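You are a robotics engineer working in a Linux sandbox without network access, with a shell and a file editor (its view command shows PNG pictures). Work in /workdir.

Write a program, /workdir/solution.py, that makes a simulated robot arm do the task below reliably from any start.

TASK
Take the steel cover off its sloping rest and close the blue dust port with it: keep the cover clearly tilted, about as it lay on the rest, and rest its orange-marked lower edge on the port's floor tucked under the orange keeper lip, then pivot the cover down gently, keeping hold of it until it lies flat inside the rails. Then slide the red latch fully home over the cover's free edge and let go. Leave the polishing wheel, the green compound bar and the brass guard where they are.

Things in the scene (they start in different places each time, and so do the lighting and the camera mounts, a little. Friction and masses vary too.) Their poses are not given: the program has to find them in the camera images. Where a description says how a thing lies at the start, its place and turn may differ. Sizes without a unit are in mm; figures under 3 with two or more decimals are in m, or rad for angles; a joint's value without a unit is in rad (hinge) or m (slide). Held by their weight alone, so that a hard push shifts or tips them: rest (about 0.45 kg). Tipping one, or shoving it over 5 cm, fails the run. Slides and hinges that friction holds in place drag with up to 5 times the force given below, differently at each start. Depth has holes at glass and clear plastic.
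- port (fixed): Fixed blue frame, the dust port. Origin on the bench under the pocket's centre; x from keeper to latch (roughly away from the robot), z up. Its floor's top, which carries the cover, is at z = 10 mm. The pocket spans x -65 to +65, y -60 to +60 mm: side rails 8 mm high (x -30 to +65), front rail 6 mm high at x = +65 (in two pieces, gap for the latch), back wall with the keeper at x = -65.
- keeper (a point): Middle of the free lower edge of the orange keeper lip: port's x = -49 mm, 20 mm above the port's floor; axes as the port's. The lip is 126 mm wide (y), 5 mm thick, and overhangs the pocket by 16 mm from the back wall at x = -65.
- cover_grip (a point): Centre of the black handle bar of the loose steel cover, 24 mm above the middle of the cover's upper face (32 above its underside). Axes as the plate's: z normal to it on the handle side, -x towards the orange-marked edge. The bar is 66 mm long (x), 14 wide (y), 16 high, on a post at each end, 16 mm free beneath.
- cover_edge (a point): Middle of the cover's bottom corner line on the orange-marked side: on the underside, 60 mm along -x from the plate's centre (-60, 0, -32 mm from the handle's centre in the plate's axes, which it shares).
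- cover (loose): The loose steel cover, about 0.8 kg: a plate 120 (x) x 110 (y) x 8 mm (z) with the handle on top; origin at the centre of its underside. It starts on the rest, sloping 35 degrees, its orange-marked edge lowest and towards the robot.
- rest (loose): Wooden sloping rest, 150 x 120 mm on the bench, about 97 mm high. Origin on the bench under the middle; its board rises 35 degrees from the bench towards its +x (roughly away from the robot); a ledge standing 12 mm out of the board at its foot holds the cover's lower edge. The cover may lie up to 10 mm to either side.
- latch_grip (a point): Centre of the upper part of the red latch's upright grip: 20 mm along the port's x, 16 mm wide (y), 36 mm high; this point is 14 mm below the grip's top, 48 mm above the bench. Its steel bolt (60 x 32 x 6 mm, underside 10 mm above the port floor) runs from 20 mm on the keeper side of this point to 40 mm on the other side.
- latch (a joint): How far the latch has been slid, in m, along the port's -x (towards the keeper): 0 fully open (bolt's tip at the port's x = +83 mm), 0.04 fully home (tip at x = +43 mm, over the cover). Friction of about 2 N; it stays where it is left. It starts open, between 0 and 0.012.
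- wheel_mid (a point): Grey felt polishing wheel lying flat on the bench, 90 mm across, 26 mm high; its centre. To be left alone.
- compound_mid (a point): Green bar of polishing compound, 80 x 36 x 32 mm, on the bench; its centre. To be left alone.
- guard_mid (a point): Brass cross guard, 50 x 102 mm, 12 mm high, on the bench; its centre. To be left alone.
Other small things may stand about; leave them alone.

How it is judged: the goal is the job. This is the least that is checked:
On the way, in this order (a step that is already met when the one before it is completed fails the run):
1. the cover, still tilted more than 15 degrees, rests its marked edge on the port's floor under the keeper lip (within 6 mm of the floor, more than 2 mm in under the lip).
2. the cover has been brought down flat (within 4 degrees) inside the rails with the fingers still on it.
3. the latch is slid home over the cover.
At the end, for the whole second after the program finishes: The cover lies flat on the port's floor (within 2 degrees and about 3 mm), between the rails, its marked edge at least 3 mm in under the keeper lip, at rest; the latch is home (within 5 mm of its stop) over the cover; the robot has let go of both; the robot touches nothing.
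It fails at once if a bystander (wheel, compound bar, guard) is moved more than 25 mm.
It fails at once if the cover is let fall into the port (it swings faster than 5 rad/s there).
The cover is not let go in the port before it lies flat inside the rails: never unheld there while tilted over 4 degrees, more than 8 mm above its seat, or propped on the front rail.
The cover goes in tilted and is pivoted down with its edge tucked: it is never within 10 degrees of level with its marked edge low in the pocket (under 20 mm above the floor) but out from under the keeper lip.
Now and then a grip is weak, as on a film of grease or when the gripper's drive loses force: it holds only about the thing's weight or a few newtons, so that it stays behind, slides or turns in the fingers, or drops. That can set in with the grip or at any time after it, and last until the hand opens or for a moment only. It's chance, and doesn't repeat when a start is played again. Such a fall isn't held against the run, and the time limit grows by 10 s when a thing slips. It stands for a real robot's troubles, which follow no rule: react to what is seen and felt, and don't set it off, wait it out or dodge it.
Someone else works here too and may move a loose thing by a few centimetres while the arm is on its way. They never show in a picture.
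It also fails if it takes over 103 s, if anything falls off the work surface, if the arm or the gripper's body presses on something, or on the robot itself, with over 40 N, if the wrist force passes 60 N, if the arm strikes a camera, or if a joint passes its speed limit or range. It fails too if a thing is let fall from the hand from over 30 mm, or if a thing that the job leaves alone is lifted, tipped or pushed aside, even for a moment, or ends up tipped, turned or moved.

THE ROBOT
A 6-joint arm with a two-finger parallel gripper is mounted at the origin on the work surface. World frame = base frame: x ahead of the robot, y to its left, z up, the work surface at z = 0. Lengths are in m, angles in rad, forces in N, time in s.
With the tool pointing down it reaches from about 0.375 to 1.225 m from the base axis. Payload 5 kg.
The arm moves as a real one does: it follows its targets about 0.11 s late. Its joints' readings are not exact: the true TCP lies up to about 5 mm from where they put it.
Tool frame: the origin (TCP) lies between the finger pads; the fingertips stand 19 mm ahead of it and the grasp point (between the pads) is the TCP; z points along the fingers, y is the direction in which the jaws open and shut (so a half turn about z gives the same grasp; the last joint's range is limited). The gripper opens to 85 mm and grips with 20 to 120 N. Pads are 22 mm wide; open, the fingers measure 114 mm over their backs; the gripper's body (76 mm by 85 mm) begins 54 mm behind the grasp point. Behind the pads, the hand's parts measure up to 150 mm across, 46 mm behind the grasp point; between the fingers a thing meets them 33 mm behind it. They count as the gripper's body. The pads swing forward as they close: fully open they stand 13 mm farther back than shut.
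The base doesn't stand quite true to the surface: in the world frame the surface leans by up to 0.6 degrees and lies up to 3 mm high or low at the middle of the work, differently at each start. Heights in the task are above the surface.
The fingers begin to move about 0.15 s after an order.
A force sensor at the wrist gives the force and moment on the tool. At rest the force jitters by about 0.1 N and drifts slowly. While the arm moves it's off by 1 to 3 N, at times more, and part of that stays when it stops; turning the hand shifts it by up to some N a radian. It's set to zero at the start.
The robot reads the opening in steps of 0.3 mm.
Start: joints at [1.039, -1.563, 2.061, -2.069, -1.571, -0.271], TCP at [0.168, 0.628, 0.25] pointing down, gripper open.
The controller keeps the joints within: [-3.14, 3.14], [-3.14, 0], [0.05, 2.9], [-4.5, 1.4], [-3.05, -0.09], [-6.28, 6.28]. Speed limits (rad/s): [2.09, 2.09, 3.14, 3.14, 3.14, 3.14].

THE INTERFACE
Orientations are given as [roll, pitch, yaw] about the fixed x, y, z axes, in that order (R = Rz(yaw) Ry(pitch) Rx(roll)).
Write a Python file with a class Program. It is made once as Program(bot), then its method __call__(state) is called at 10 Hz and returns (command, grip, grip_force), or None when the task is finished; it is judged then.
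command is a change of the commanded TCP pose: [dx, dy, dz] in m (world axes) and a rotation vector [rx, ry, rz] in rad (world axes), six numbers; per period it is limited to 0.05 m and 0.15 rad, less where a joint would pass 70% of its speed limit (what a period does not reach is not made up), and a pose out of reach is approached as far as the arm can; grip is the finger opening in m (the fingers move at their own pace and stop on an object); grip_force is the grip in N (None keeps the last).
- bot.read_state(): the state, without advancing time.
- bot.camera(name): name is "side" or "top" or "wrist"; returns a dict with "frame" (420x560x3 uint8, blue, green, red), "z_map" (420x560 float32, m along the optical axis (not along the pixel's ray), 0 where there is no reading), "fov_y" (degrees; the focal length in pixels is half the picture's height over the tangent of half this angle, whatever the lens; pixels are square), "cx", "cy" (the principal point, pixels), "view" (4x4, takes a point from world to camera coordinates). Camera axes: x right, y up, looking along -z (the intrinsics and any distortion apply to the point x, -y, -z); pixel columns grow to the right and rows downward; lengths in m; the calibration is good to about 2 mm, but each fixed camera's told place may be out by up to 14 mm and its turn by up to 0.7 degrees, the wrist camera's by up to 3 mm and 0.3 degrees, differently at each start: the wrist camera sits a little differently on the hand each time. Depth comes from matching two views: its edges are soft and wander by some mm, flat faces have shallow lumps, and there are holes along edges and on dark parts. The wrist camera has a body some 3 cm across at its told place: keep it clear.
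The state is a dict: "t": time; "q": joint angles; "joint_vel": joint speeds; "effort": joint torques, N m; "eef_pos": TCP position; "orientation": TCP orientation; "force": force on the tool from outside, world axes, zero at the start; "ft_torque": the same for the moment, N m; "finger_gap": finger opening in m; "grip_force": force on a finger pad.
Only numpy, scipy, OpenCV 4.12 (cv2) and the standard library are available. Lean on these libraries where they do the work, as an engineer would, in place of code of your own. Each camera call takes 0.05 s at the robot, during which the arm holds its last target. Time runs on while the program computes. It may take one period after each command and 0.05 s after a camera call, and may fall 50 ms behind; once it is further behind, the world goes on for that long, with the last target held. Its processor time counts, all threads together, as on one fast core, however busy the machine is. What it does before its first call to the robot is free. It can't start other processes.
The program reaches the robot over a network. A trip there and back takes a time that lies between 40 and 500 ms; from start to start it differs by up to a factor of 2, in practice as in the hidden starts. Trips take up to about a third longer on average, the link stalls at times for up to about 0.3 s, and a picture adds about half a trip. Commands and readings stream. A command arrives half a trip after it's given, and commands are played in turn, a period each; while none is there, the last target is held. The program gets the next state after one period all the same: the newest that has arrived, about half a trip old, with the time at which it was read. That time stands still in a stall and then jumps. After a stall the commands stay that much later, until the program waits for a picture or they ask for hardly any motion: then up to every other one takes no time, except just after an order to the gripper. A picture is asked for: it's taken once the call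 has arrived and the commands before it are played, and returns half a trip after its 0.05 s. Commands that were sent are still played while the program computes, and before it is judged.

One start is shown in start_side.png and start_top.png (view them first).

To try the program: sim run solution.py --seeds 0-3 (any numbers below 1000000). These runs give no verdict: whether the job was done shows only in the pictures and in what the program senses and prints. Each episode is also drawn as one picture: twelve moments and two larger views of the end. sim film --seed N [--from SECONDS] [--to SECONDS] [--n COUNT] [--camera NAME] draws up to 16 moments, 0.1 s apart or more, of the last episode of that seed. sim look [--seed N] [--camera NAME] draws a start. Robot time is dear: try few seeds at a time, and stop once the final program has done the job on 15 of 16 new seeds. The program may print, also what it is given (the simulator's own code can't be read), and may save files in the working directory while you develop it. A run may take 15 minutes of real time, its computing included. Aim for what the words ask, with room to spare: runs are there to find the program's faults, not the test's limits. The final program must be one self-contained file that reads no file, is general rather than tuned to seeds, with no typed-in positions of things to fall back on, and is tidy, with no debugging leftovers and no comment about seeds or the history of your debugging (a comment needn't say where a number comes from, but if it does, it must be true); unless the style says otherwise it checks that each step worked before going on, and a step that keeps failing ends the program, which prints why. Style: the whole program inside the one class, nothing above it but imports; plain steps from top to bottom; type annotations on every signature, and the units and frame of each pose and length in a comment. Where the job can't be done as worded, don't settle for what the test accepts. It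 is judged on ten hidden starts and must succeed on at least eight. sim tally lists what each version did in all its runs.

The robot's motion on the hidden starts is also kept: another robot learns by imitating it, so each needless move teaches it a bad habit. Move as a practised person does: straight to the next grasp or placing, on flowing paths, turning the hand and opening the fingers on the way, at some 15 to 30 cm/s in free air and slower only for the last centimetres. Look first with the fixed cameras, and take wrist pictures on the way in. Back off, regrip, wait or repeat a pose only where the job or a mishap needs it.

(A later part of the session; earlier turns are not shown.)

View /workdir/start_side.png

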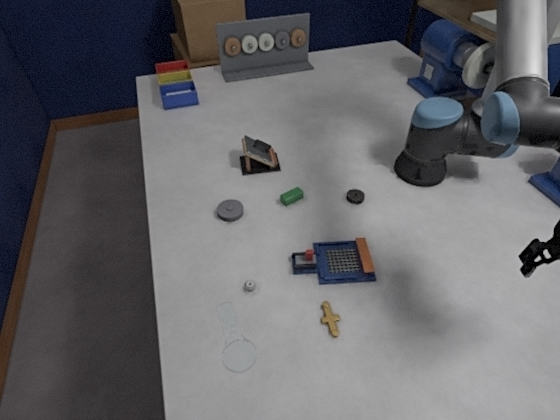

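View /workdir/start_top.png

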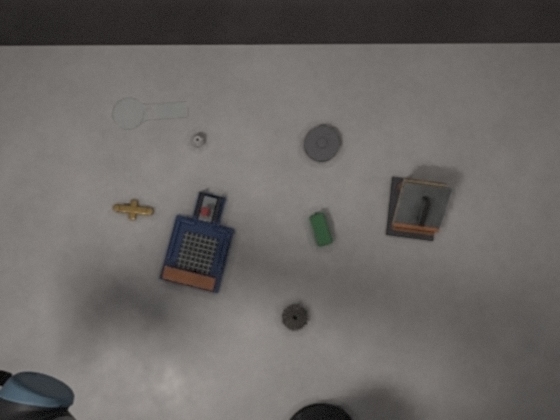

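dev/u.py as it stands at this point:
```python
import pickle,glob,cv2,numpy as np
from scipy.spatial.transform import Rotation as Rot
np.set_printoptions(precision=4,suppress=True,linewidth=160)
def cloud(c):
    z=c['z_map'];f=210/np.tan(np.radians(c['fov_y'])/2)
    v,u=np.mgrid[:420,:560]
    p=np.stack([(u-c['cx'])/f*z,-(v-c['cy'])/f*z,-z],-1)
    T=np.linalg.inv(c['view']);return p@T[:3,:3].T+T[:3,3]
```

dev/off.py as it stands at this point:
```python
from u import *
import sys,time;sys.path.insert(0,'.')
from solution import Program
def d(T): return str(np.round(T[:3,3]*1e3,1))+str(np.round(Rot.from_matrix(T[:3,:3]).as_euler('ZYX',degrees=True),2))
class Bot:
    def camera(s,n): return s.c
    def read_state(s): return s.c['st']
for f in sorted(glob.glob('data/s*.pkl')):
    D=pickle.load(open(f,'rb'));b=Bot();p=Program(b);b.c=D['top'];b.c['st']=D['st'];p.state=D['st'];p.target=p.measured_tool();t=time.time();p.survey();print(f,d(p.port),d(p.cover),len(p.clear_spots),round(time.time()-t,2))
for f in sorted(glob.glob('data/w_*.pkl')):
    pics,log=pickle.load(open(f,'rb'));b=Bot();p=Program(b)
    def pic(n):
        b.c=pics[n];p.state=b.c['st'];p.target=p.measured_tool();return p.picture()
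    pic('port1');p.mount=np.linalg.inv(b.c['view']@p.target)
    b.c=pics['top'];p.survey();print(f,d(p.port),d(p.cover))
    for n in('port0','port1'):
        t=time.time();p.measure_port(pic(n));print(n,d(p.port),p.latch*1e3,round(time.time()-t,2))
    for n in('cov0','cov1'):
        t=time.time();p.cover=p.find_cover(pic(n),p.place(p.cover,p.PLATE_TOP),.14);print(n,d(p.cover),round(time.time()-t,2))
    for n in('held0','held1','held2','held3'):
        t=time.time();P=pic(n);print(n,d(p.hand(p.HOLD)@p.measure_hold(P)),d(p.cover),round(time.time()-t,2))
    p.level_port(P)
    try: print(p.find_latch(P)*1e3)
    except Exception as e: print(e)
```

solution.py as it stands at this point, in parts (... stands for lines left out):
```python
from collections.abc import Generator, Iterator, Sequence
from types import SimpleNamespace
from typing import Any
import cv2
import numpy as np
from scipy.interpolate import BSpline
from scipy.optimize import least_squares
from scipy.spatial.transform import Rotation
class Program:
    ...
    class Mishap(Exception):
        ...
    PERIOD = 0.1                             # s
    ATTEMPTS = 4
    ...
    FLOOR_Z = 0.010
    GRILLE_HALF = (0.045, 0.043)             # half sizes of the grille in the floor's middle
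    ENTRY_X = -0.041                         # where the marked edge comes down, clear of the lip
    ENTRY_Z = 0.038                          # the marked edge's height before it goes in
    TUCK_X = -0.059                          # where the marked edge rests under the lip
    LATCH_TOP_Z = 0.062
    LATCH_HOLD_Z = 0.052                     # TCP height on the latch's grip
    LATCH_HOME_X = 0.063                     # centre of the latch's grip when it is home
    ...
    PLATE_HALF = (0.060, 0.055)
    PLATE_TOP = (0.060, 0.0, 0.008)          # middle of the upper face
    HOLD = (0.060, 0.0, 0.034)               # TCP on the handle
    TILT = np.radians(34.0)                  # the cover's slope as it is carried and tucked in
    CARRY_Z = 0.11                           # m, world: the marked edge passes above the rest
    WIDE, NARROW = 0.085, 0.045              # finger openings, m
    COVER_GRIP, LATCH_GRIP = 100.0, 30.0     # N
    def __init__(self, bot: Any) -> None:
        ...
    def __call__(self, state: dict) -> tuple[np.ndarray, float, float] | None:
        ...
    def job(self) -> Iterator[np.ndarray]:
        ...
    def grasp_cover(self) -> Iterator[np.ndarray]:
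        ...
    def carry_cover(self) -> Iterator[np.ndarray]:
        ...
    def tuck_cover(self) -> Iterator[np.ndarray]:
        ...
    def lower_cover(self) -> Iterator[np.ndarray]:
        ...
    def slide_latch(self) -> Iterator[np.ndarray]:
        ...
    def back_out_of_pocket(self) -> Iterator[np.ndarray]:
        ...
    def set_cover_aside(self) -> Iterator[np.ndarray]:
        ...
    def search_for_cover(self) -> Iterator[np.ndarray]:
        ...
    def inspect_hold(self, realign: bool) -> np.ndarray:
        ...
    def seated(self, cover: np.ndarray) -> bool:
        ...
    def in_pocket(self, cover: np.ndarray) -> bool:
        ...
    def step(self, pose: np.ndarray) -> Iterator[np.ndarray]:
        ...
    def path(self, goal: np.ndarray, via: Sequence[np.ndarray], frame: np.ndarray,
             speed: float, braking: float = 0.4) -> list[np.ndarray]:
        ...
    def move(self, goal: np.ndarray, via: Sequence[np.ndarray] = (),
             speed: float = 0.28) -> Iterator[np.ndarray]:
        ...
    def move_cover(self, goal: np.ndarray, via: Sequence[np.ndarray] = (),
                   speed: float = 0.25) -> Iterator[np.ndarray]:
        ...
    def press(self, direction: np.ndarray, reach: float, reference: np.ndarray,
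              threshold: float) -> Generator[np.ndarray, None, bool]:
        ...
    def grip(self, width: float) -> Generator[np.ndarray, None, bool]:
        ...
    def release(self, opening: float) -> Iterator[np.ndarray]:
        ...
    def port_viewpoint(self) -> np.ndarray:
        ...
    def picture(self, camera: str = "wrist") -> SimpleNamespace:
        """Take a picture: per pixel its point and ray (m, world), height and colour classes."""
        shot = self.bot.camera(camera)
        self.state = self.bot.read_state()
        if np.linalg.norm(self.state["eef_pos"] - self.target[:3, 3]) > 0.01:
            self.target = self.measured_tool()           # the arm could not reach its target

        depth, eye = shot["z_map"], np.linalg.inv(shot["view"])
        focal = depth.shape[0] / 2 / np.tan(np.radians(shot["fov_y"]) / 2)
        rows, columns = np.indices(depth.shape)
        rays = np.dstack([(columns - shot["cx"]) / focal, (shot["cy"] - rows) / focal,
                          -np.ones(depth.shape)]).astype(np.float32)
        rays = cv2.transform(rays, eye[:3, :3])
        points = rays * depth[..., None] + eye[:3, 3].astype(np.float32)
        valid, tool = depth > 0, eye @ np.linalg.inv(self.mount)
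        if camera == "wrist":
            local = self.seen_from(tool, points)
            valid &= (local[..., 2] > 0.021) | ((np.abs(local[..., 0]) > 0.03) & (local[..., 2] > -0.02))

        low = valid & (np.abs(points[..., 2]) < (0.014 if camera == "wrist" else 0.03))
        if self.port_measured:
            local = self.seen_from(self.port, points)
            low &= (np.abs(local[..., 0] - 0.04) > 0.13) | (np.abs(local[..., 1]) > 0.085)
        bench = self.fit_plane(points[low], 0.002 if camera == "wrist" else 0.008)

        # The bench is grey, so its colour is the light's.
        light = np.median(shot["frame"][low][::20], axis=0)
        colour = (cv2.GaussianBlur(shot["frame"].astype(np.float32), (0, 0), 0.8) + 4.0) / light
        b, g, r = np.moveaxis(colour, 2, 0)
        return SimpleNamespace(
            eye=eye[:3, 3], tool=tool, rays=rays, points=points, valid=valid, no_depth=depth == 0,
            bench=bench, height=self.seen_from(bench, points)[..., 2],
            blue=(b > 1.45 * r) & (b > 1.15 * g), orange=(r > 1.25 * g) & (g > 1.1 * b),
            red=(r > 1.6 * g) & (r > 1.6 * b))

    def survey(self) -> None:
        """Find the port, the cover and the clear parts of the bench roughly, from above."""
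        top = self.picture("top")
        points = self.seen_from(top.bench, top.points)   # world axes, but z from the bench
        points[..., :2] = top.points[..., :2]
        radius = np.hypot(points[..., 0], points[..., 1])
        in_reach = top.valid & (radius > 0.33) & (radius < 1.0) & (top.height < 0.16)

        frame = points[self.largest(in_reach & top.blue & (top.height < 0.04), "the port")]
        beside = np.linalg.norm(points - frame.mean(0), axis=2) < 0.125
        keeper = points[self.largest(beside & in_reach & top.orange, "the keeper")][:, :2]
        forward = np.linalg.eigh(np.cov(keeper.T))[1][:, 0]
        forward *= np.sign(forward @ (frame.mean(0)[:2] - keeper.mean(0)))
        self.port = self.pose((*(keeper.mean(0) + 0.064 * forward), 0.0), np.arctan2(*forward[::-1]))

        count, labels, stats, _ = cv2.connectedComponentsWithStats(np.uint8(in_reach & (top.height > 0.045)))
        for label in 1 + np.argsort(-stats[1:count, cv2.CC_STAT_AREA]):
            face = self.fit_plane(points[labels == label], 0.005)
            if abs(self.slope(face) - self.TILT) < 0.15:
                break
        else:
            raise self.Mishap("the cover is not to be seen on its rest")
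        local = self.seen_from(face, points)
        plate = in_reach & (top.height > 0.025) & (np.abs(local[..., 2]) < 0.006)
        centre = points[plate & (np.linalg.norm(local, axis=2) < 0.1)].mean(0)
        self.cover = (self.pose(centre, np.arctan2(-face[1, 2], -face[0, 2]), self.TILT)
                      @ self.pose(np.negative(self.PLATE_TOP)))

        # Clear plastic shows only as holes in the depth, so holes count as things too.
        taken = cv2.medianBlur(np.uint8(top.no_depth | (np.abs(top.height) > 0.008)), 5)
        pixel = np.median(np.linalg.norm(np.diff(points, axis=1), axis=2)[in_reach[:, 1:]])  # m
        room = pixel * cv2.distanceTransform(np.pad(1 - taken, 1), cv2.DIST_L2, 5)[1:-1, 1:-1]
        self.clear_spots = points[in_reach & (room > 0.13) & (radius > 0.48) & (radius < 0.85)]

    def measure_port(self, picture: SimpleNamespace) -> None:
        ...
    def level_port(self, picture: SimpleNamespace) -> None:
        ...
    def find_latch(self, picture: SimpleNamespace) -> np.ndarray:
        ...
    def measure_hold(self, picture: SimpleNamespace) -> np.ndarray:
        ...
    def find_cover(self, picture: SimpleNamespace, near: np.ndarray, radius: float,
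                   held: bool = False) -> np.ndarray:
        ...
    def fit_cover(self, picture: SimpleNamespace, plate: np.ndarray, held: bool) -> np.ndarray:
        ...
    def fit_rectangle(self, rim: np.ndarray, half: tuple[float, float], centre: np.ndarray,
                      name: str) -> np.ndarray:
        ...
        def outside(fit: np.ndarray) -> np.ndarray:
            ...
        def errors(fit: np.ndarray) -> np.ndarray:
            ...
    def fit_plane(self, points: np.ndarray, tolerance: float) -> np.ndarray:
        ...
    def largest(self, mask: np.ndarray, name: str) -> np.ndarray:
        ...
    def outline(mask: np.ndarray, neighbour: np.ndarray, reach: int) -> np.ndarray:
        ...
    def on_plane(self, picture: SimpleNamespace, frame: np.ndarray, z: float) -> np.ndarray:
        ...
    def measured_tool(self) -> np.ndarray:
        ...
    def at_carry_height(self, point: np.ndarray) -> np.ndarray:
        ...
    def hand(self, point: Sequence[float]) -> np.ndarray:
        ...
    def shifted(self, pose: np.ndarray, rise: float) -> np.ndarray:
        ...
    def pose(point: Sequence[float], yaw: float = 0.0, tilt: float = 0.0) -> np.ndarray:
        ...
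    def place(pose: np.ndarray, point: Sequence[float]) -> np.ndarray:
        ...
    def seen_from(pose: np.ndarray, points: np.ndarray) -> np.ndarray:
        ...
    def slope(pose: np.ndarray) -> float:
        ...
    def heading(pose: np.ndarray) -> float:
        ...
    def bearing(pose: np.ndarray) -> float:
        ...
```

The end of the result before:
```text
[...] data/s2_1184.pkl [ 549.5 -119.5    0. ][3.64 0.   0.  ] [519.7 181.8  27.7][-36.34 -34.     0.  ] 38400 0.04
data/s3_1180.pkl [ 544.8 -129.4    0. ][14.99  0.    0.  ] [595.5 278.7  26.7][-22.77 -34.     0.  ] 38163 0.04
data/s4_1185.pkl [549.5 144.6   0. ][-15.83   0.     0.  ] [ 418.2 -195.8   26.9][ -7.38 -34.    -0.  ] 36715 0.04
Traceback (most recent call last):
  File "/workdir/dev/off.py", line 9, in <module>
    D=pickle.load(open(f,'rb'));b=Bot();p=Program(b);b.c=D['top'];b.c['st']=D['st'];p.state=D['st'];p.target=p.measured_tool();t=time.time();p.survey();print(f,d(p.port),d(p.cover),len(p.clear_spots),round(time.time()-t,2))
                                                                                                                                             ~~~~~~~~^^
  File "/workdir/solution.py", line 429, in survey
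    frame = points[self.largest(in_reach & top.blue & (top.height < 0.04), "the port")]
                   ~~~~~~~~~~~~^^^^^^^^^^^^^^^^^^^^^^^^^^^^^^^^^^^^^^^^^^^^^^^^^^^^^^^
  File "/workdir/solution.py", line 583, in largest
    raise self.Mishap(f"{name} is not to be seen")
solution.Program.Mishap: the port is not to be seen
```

```bash
cd /workdir; wc -l solution.py; cat > dev/col.py <<'E'
from u import *
rows=[]
def ratio(c):
    f=c['frame'];l=np.median(f[40:300].reshape(-1,3),axis=0);col=(cv2.GaussianBlur(f.astype(np.float32),(0,0),.8)+4)/l;return col,l
for f in sorted(glob.glob('data/s*.pkl')):
    c=pickle.load(open(f,'rb'))['top'];col,l=ratio(c);b,g,r=np.moveaxis(col[100:330],2,0)
    m=b>1.25*r;o=r>1.15*g;print(l,m.sum(),np.percentile((b/r)[m],[10,50,90]),np.percentile((b/g)[m],[10,50,90]),np.percentile((r/g)[o],[10,50,90,99.5]),np.percentile((g/b)[o],[10,50,90]))
for f in sorted(glob.glob('data/w_*.pkl')):
    pics,_=pickle.load(open(f,'rb'));r_=[]
    for n in('port1','cov0','held3'):
        col,l=ratio(pics[n]);b,g,r=np.moveaxis(col,2,0);r_.append(cv2.applyColorMap(np.clip((b/r-.4)/1.8*255,0,255).astype(np.uint8),cv2.COLORMAP_TURBO))
        if n=='port1':
            m=b>1.25*r;print(np.percentile((b/r)[m],[10,50,90]),np.percentile((b/g)[m],[10,50,90]))
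    rows.append(np.hstack(r_))
cv2.imwrite('pics/h.png',np.vstack(rows))
E
python3 dev/col.py
```

View /workdir/pics/h.png

```text
650 solution.py
[114. 120. 124.] 2172 [1.3132 1.7292 1.9261] [1.2133 1.4191 1.4979] [1.1688 1.3642 1.509  1.8342] [0.9591 1.2023 1.3911]
[113. 114. 117.] 1666 [1.3133 1.5182 1.662 ] [1.2116 1.3177 1.3886] [1.1755 1.3245 1.4893 1.6376] [1.0239 1.242  1.4148]
[110. 115. 118.] 2051 [1.3371 1.7018 1.8895] [1.2316 1.4106 1.4878] [1.1726 1.3556 1.5522 1.8319] [0.955  1.1768 1.3975]
[111. 114. 117.] 1845 [1.3165 1.5006 1.6304] [1.2045 1.3032 1.3625] [1.1809 1.3321 1.5243 1.8423] [0.9899 1.1845 1.3759]
[104. 106. 112.] 1893 [1.3166 1.6596 1.8061] [1.1917 1.3347 1.3881] [1.1652 1.3625 1.557  1.7158] [0.9713 1.1811 1.3631]
[107. 109. 111.] 1417 [1.2919 1.3781 1.4352] [1.2052 1.2514 1.2806] [1.1704 1.3102 1.47   1.6102] [1.0158 1.1729 1.3347]
[110. 114. 115.] 2081 [1.3375 1.6963 1.88  ] [1.2449 1.4232 1.4961] [1.1703 1.3734 1.5938 1.9404] [0.9403 1.1449 1.4009]
[112. 116. 119.] 2231 [1.35   1.6638 1.8294] [1.2354 1.396  1.4639] [1.176  1.3584 1.5234 1.9689] [0.9706 1.1852 1.3982]
[1.5082 1.8117 2.0069] [1.3231 1.4553 1.5441]
[1.3968 1.7446 1.9324] [1.2439 1.365  1.4318]
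[1.3731 1.7906 2.0666] [1.2449 1.4426 1.5636]
```

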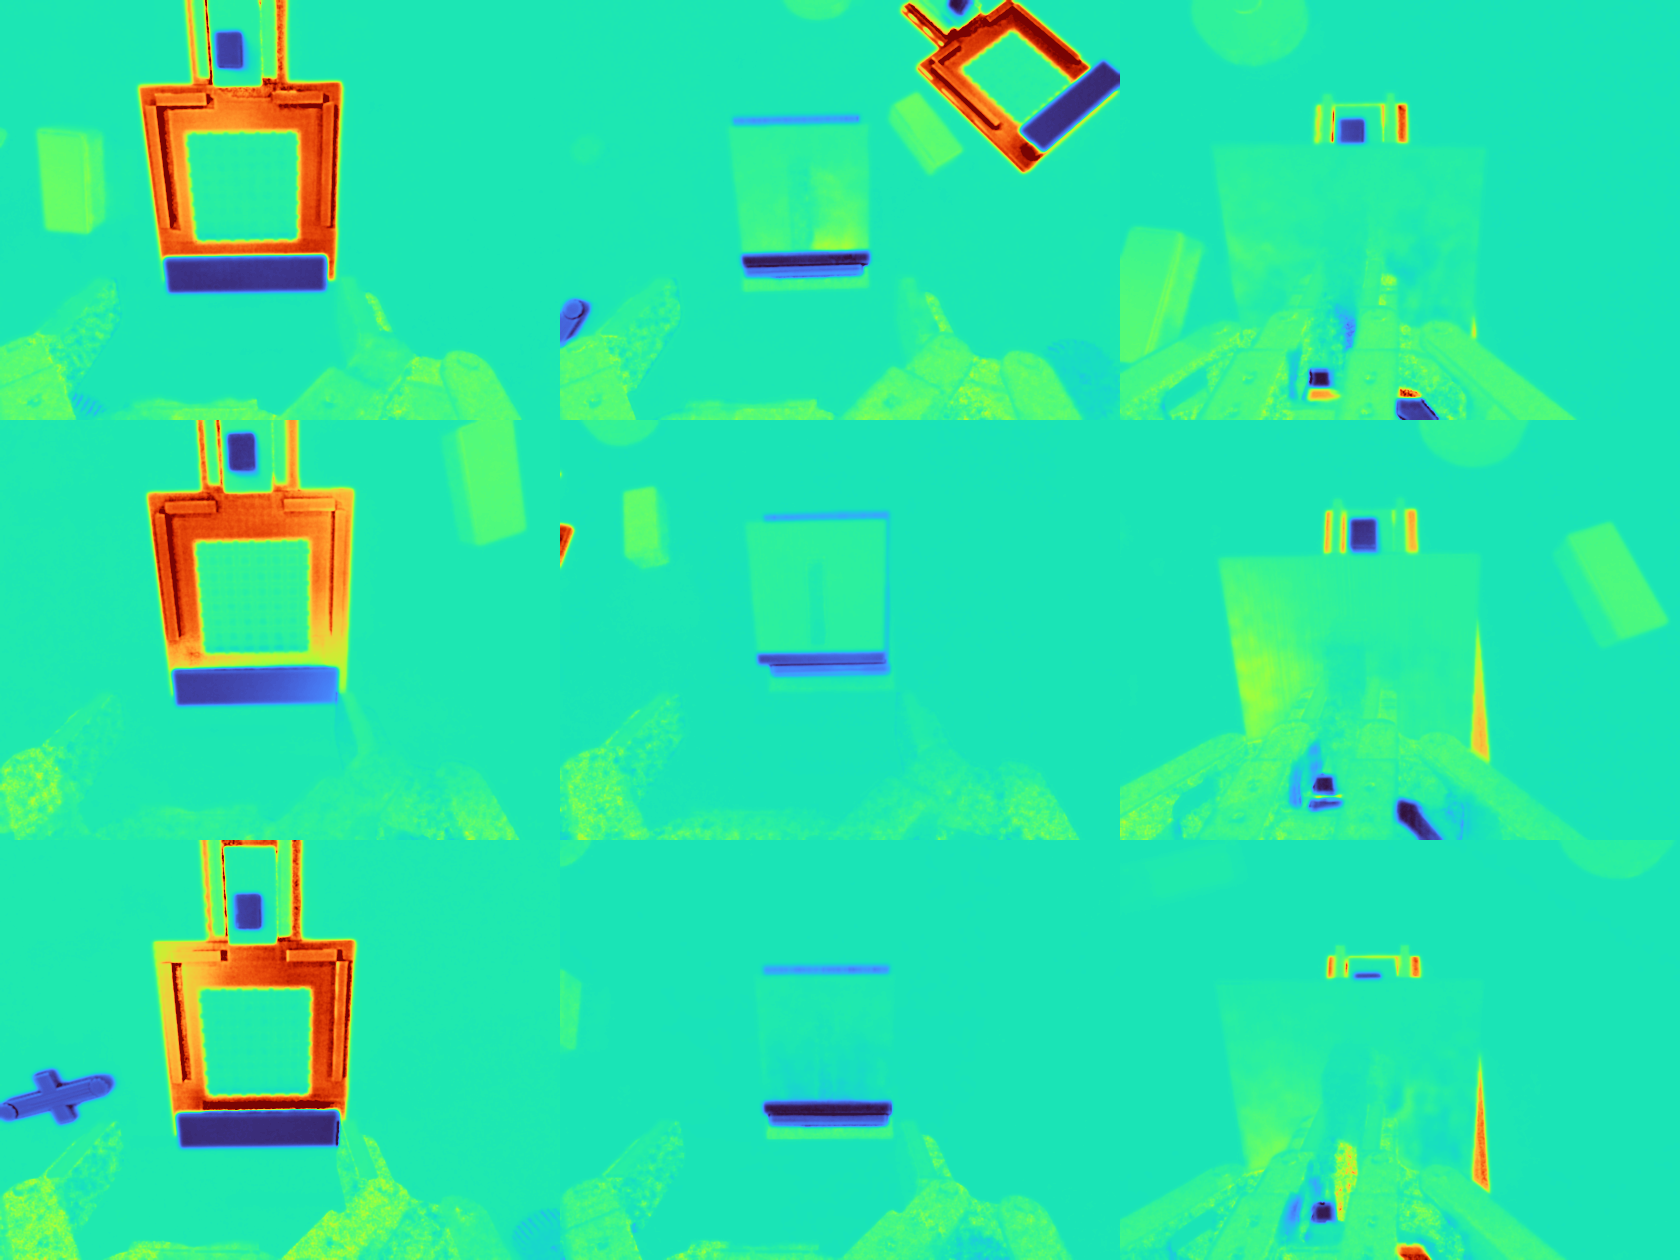

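```bash
cd /workdir; python3 - <<'E'
s=open('solution.py').read()
old=s[s.index("        return SimpleNamespace(\n"):s.index("    def survey")]
s=s.replace(old,'''        height = self.seen_from(bench, points)[..., 2]
        return SimpleNamespace(
            eye=eye[:3, 3], tool=tool, rays=rays, points=points, valid=valid, no_depth=depth == 0,
            bench=bench, height=height, blue=(b > 1.2 * r) & (b > 1.1 * g) & (height < 0.024),
            orange=(r > 1.2 * g) & (g > 1.07 * b), red=r > 1.2 * g)

''')
s=s.replace("top.blue & (top.height < 0.04), ","top.blue, ")
s=s.replace("beside & in_reach & top.orange,","beside & top.orange & (np.abs(top.height - 0.03) < 0.015),\n                                    ")
open('solution.py','w').write(s)
E
OMP_NUM_THREADS=1 python3 dev/off.py
```

```text
data/s0_876.pkl [558.9 148.1   0. ][-17.47   0.     0.  ] [ 484.1 -267.4   27.9][  6.36 -34.     0.  ] 30973 0.06
data/s1_1182.pkl [575.2 280.9   0. ][-15.31   0.     0.  ] [ 409.9 -254.7   26.3][ -9.68 -34.     0.  ] 33248 0.04
data/s2_1184.pkl [ 549.7 -118.9    0. ][3.85 0.   0.  ] [519.7 181.8  27.7][-36.34 -34.     0.  ] 38400 0.04
data/s3_1180.pkl [ 544.7 -129.2    0. ][15.26  0.    0.  ] [595.5 278.7  26.7][-22.77 -34.     0.  ] 38163 0.04
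data/s4_1185.pkl [549.2 144.    0. ][-16.78   0.     0.  ] [ 418.2 -195.8   26.9][ -7.38 -34.    -0.  ] 36715 0.04
data/s5_1715.pkl [523.2 204.7   0. ][-3.42  0.    0.  ] [ 472.1 -237.4   26.5][  9.31 -34.     0.  ] 34849 0.04
data/s6_1712.pkl [ 491.  -283.2    0. ][-5.14  0.    0.  ] [561.3 131.8  27.4][-28.81 -34.     0.  ] 32156 0.04
data/s7_1718.pkl [ 407.3 -262.6    0. ][-9.24  0.    0.  ] [495.7 223.   27.3][  1.46 -34.     0.  ] 30922 0.04
Traceback (most recent call last):
  File "/workdir/dev/off.py", line 14, in <module>
    pic('port1');p.mount=np.linalg.inv(b.c['view']@p.target)
    ~~~^^^^^^^^^
  File "/workdir/dev/off.py", line 13, in pic
    b.c=pics[n];p.state=b.c['st'];p.target=p.measured_tool();return p.picture()
                                                                    ~~~~~~~~~^^
  File "/workdir/solution.py", line 409, in picture
    bench = self.fit_plane(points[low], 0.002 if camera == "wrist" else 0.008)
  File "/workdir/solution.py", line 564, in fit_plane
    raise self.Mishap("too little of a face is to be seen")
solution.Program.Mishap: too little of a face is to be seen
```

```bash
cd /workdir; sed -i "s/    pic('port1');p.mount/    b.c=pics['port1'];p.state=b.c['st'];p.target=p.measured_tool();p.mount/" dev/off.py; OMP_NUM_THREADS=1 python3 dev/off.py | tail -n +9
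```

```text
data/w_158128.pkl [ 549.7 -118.9    0. ][3.85 0.   0.  ] [519.7 181.8  27.7][-36.34 -34.     0.  ]
port0 [ 553.6 -113.7    0.4][ 3.36 -0.84 -0.09] [97.5568 -0.6954 62.    ] 0.04
port1 [ 553.5 -113.8    0.4][ 3.38 -0.85 -0.08] [97.4477 -0.5798 62.    ] 0.04
cov0 [522.1 190.2  28.6][-34.8  -35.4    0.61] 0.05
cov1 [521.9 189.8  28. ][-34.9  -35.46   0.73] 0.05
held0 [-1.1  0.   2.1][-0.39 -0.67  0.31] [522.1 189.4  27.2][-34.19 -35.69   0.6 ] 0.05
held1 [-1.4 -0.2  2.4][-0.32 -0.42  0.1 ] [506.3 199.1 110.8][-34.04 -35.33   0.25] 0.04
held2 [-1.4 -0.2  2.5][-0.31 -0.37  0.11] [ 538.  -121.   118.3][  2.03 -35.28   0.4 ] 0.04
held3 [-1.4 -0.3  2.4][-0.25 -0.43  0.12] [ 518.1 -122.    48.4][  2.1  -35.35   0.36] 0.04
the latch is partly hidden
data/w_158288.pkl [549.2 144.    0. ][-16.78   0.     0.  ] [ 418.2 -195.8   26.9][ -7.38 -34.    -0.  ]
port0 [560.5 141.5   2.8][-13.94  -0.1   -0.11] [98.1836  0.4183 62.    ] 0.04
port1 [560.6 141.4   2.8][-13.79  -0.09  -0.11] [97.9659  0.2465 62.    ] 0.04
cov0 [ 429.3 -203.8   31.5][ -5.79 -34.49  -1.08] 0.06
cov1 [ 465.9 -156.9    5.8][-96.07  -1.1    4.01] 0.11
held0 [ 1.5 -1.8 -4.4][ 0.9   0.29 -0.49] [ 431.5 -204.    30.8][ -6.59 -34.73  -1.15] 0.04
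held1 [ 1.4 -1.3 -4.3][ 0.79  0.49 -0.05] [ 413.9 -200.5  114.6][ -6.8  -34.43  -0.52] 0.04
held2 [ 1.4 -1.3 -4.2][ 0.81  0.54 -0.05] [543.6 146.1 114.3][-13.86 -34.34  -0.64] 0.04
held3 [ 1.3 -1.3 -4.3][ 0.78  0.49 -0.1 ] [524.3 151.2  44.4][-13.89 -34.4   -0.67] 0.04
[96.4519 -0.8189 62.    ]
data/w_158767.pkl [575.2 280.9   0. ][-15.31   0.     0.  ] [ 409.9 -254.7   26.3][ -9.68 -34.     0.  ]
port0 [567.2 281.3   2.3][-13.27  -0.47   0.39] [97.6781 -0.7046 62.    ] 0.04
port1 [567.  281.3   2.2][-13.64  -0.47   0.39] [97.831  -0.0066 62.    ] 0.04
cov0 [ 396.8 -265.3   24. ][ -8.39 -34.83  -0.46] 0.05
cov1 [ 397.3 -265.1   23.5][ -8.04 -34.91  -0.61] 0.05
held0 [ 0.3 -1.3 -0.8][ 0.36 -0.09 -0.26] [ 398.  -266.2   22.8][ -8.69 -35.11  -0.53] 0.04
held1 [-0.1 -1.2 -0.6][ 0.3   0.15 -0.07] [ 380.1 -262.5  106.5][ -8.84 -34.77  -0.18] 0.05
held2 [-0.1 -1.2 -0.6][ 0.34  0.16 -0.1 ] [566.4 282.7 116.2][-13.68 -34.72  -0.4 ] 0.04
held3 [-0.1 -1.2 -0.6][ 0.3   0.18 -0.06] [547.  287.6  46.4][-13.72 -34.71  -0.33] 0.04
the latch is partly hidden
```

```bash
cd /workdir; cat > dev/off2.py <<'E'
exec(open('dev/off.py').read().split('for f in')[0])
pics,log=pickle.load(open('data/w_158288.pkl','rb'));b=Bot()
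class Q(Program):
    def fit_cover(s,P,plate,held):
        try: r=super().fit_cover(P,plate,held);print('ok',plate.sum());return r
        except s.Mishap as e: print(e,plate.sum());raise
    def outline(s,m,n,r):
        o=Program.outline(m,n,r);im=b.c['frame'].copy();im[m]//=2;im[o]=(0,255,0);ims.append(im);return o
ims=[]
p=Q(b);b.c=pics['port1'];p.state=b.c['st'];p.target=p.measured_tool();p.mount=np.linalg.inv(b.c['view']@p.target)
for n in('cov0','cov1'):
    b.c=pics[n];p.state=b.c['st'];p.find_cover(p.picture(),np.array([.47,-.21,.07]),.14)
cv2.imwrite('pics/h.png',np.hstack(ims))
E
python3 dev/off2.py
```

View /workdir/pics/h.png

```text
ok 17687
the cover's plate does not show its shape 26285
the cover's plate does not show its shape 1613
the handle is not to be seen 1507
the handle is not to be seen 2508
Traceback (most recent call last):
  File "/workdir/dev/off2.py", line 12, in <module>
    b.c=pics[n];p.state=b.c['st'];p.find_cover(p.picture(),np.array([.47,-.21,.07]),.14)
                                  ~~~~~~~~~~~~^^^^^^^^^^^^^^^^^^^^^^^^^^^^^^^^^^^^^^^^^^
  File "/workdir/solution.py", line 506, in find_cover
    raise self.Mishap("the cover is not to be seen")
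solution.Program.Mishap: the cover is not to be seen
```

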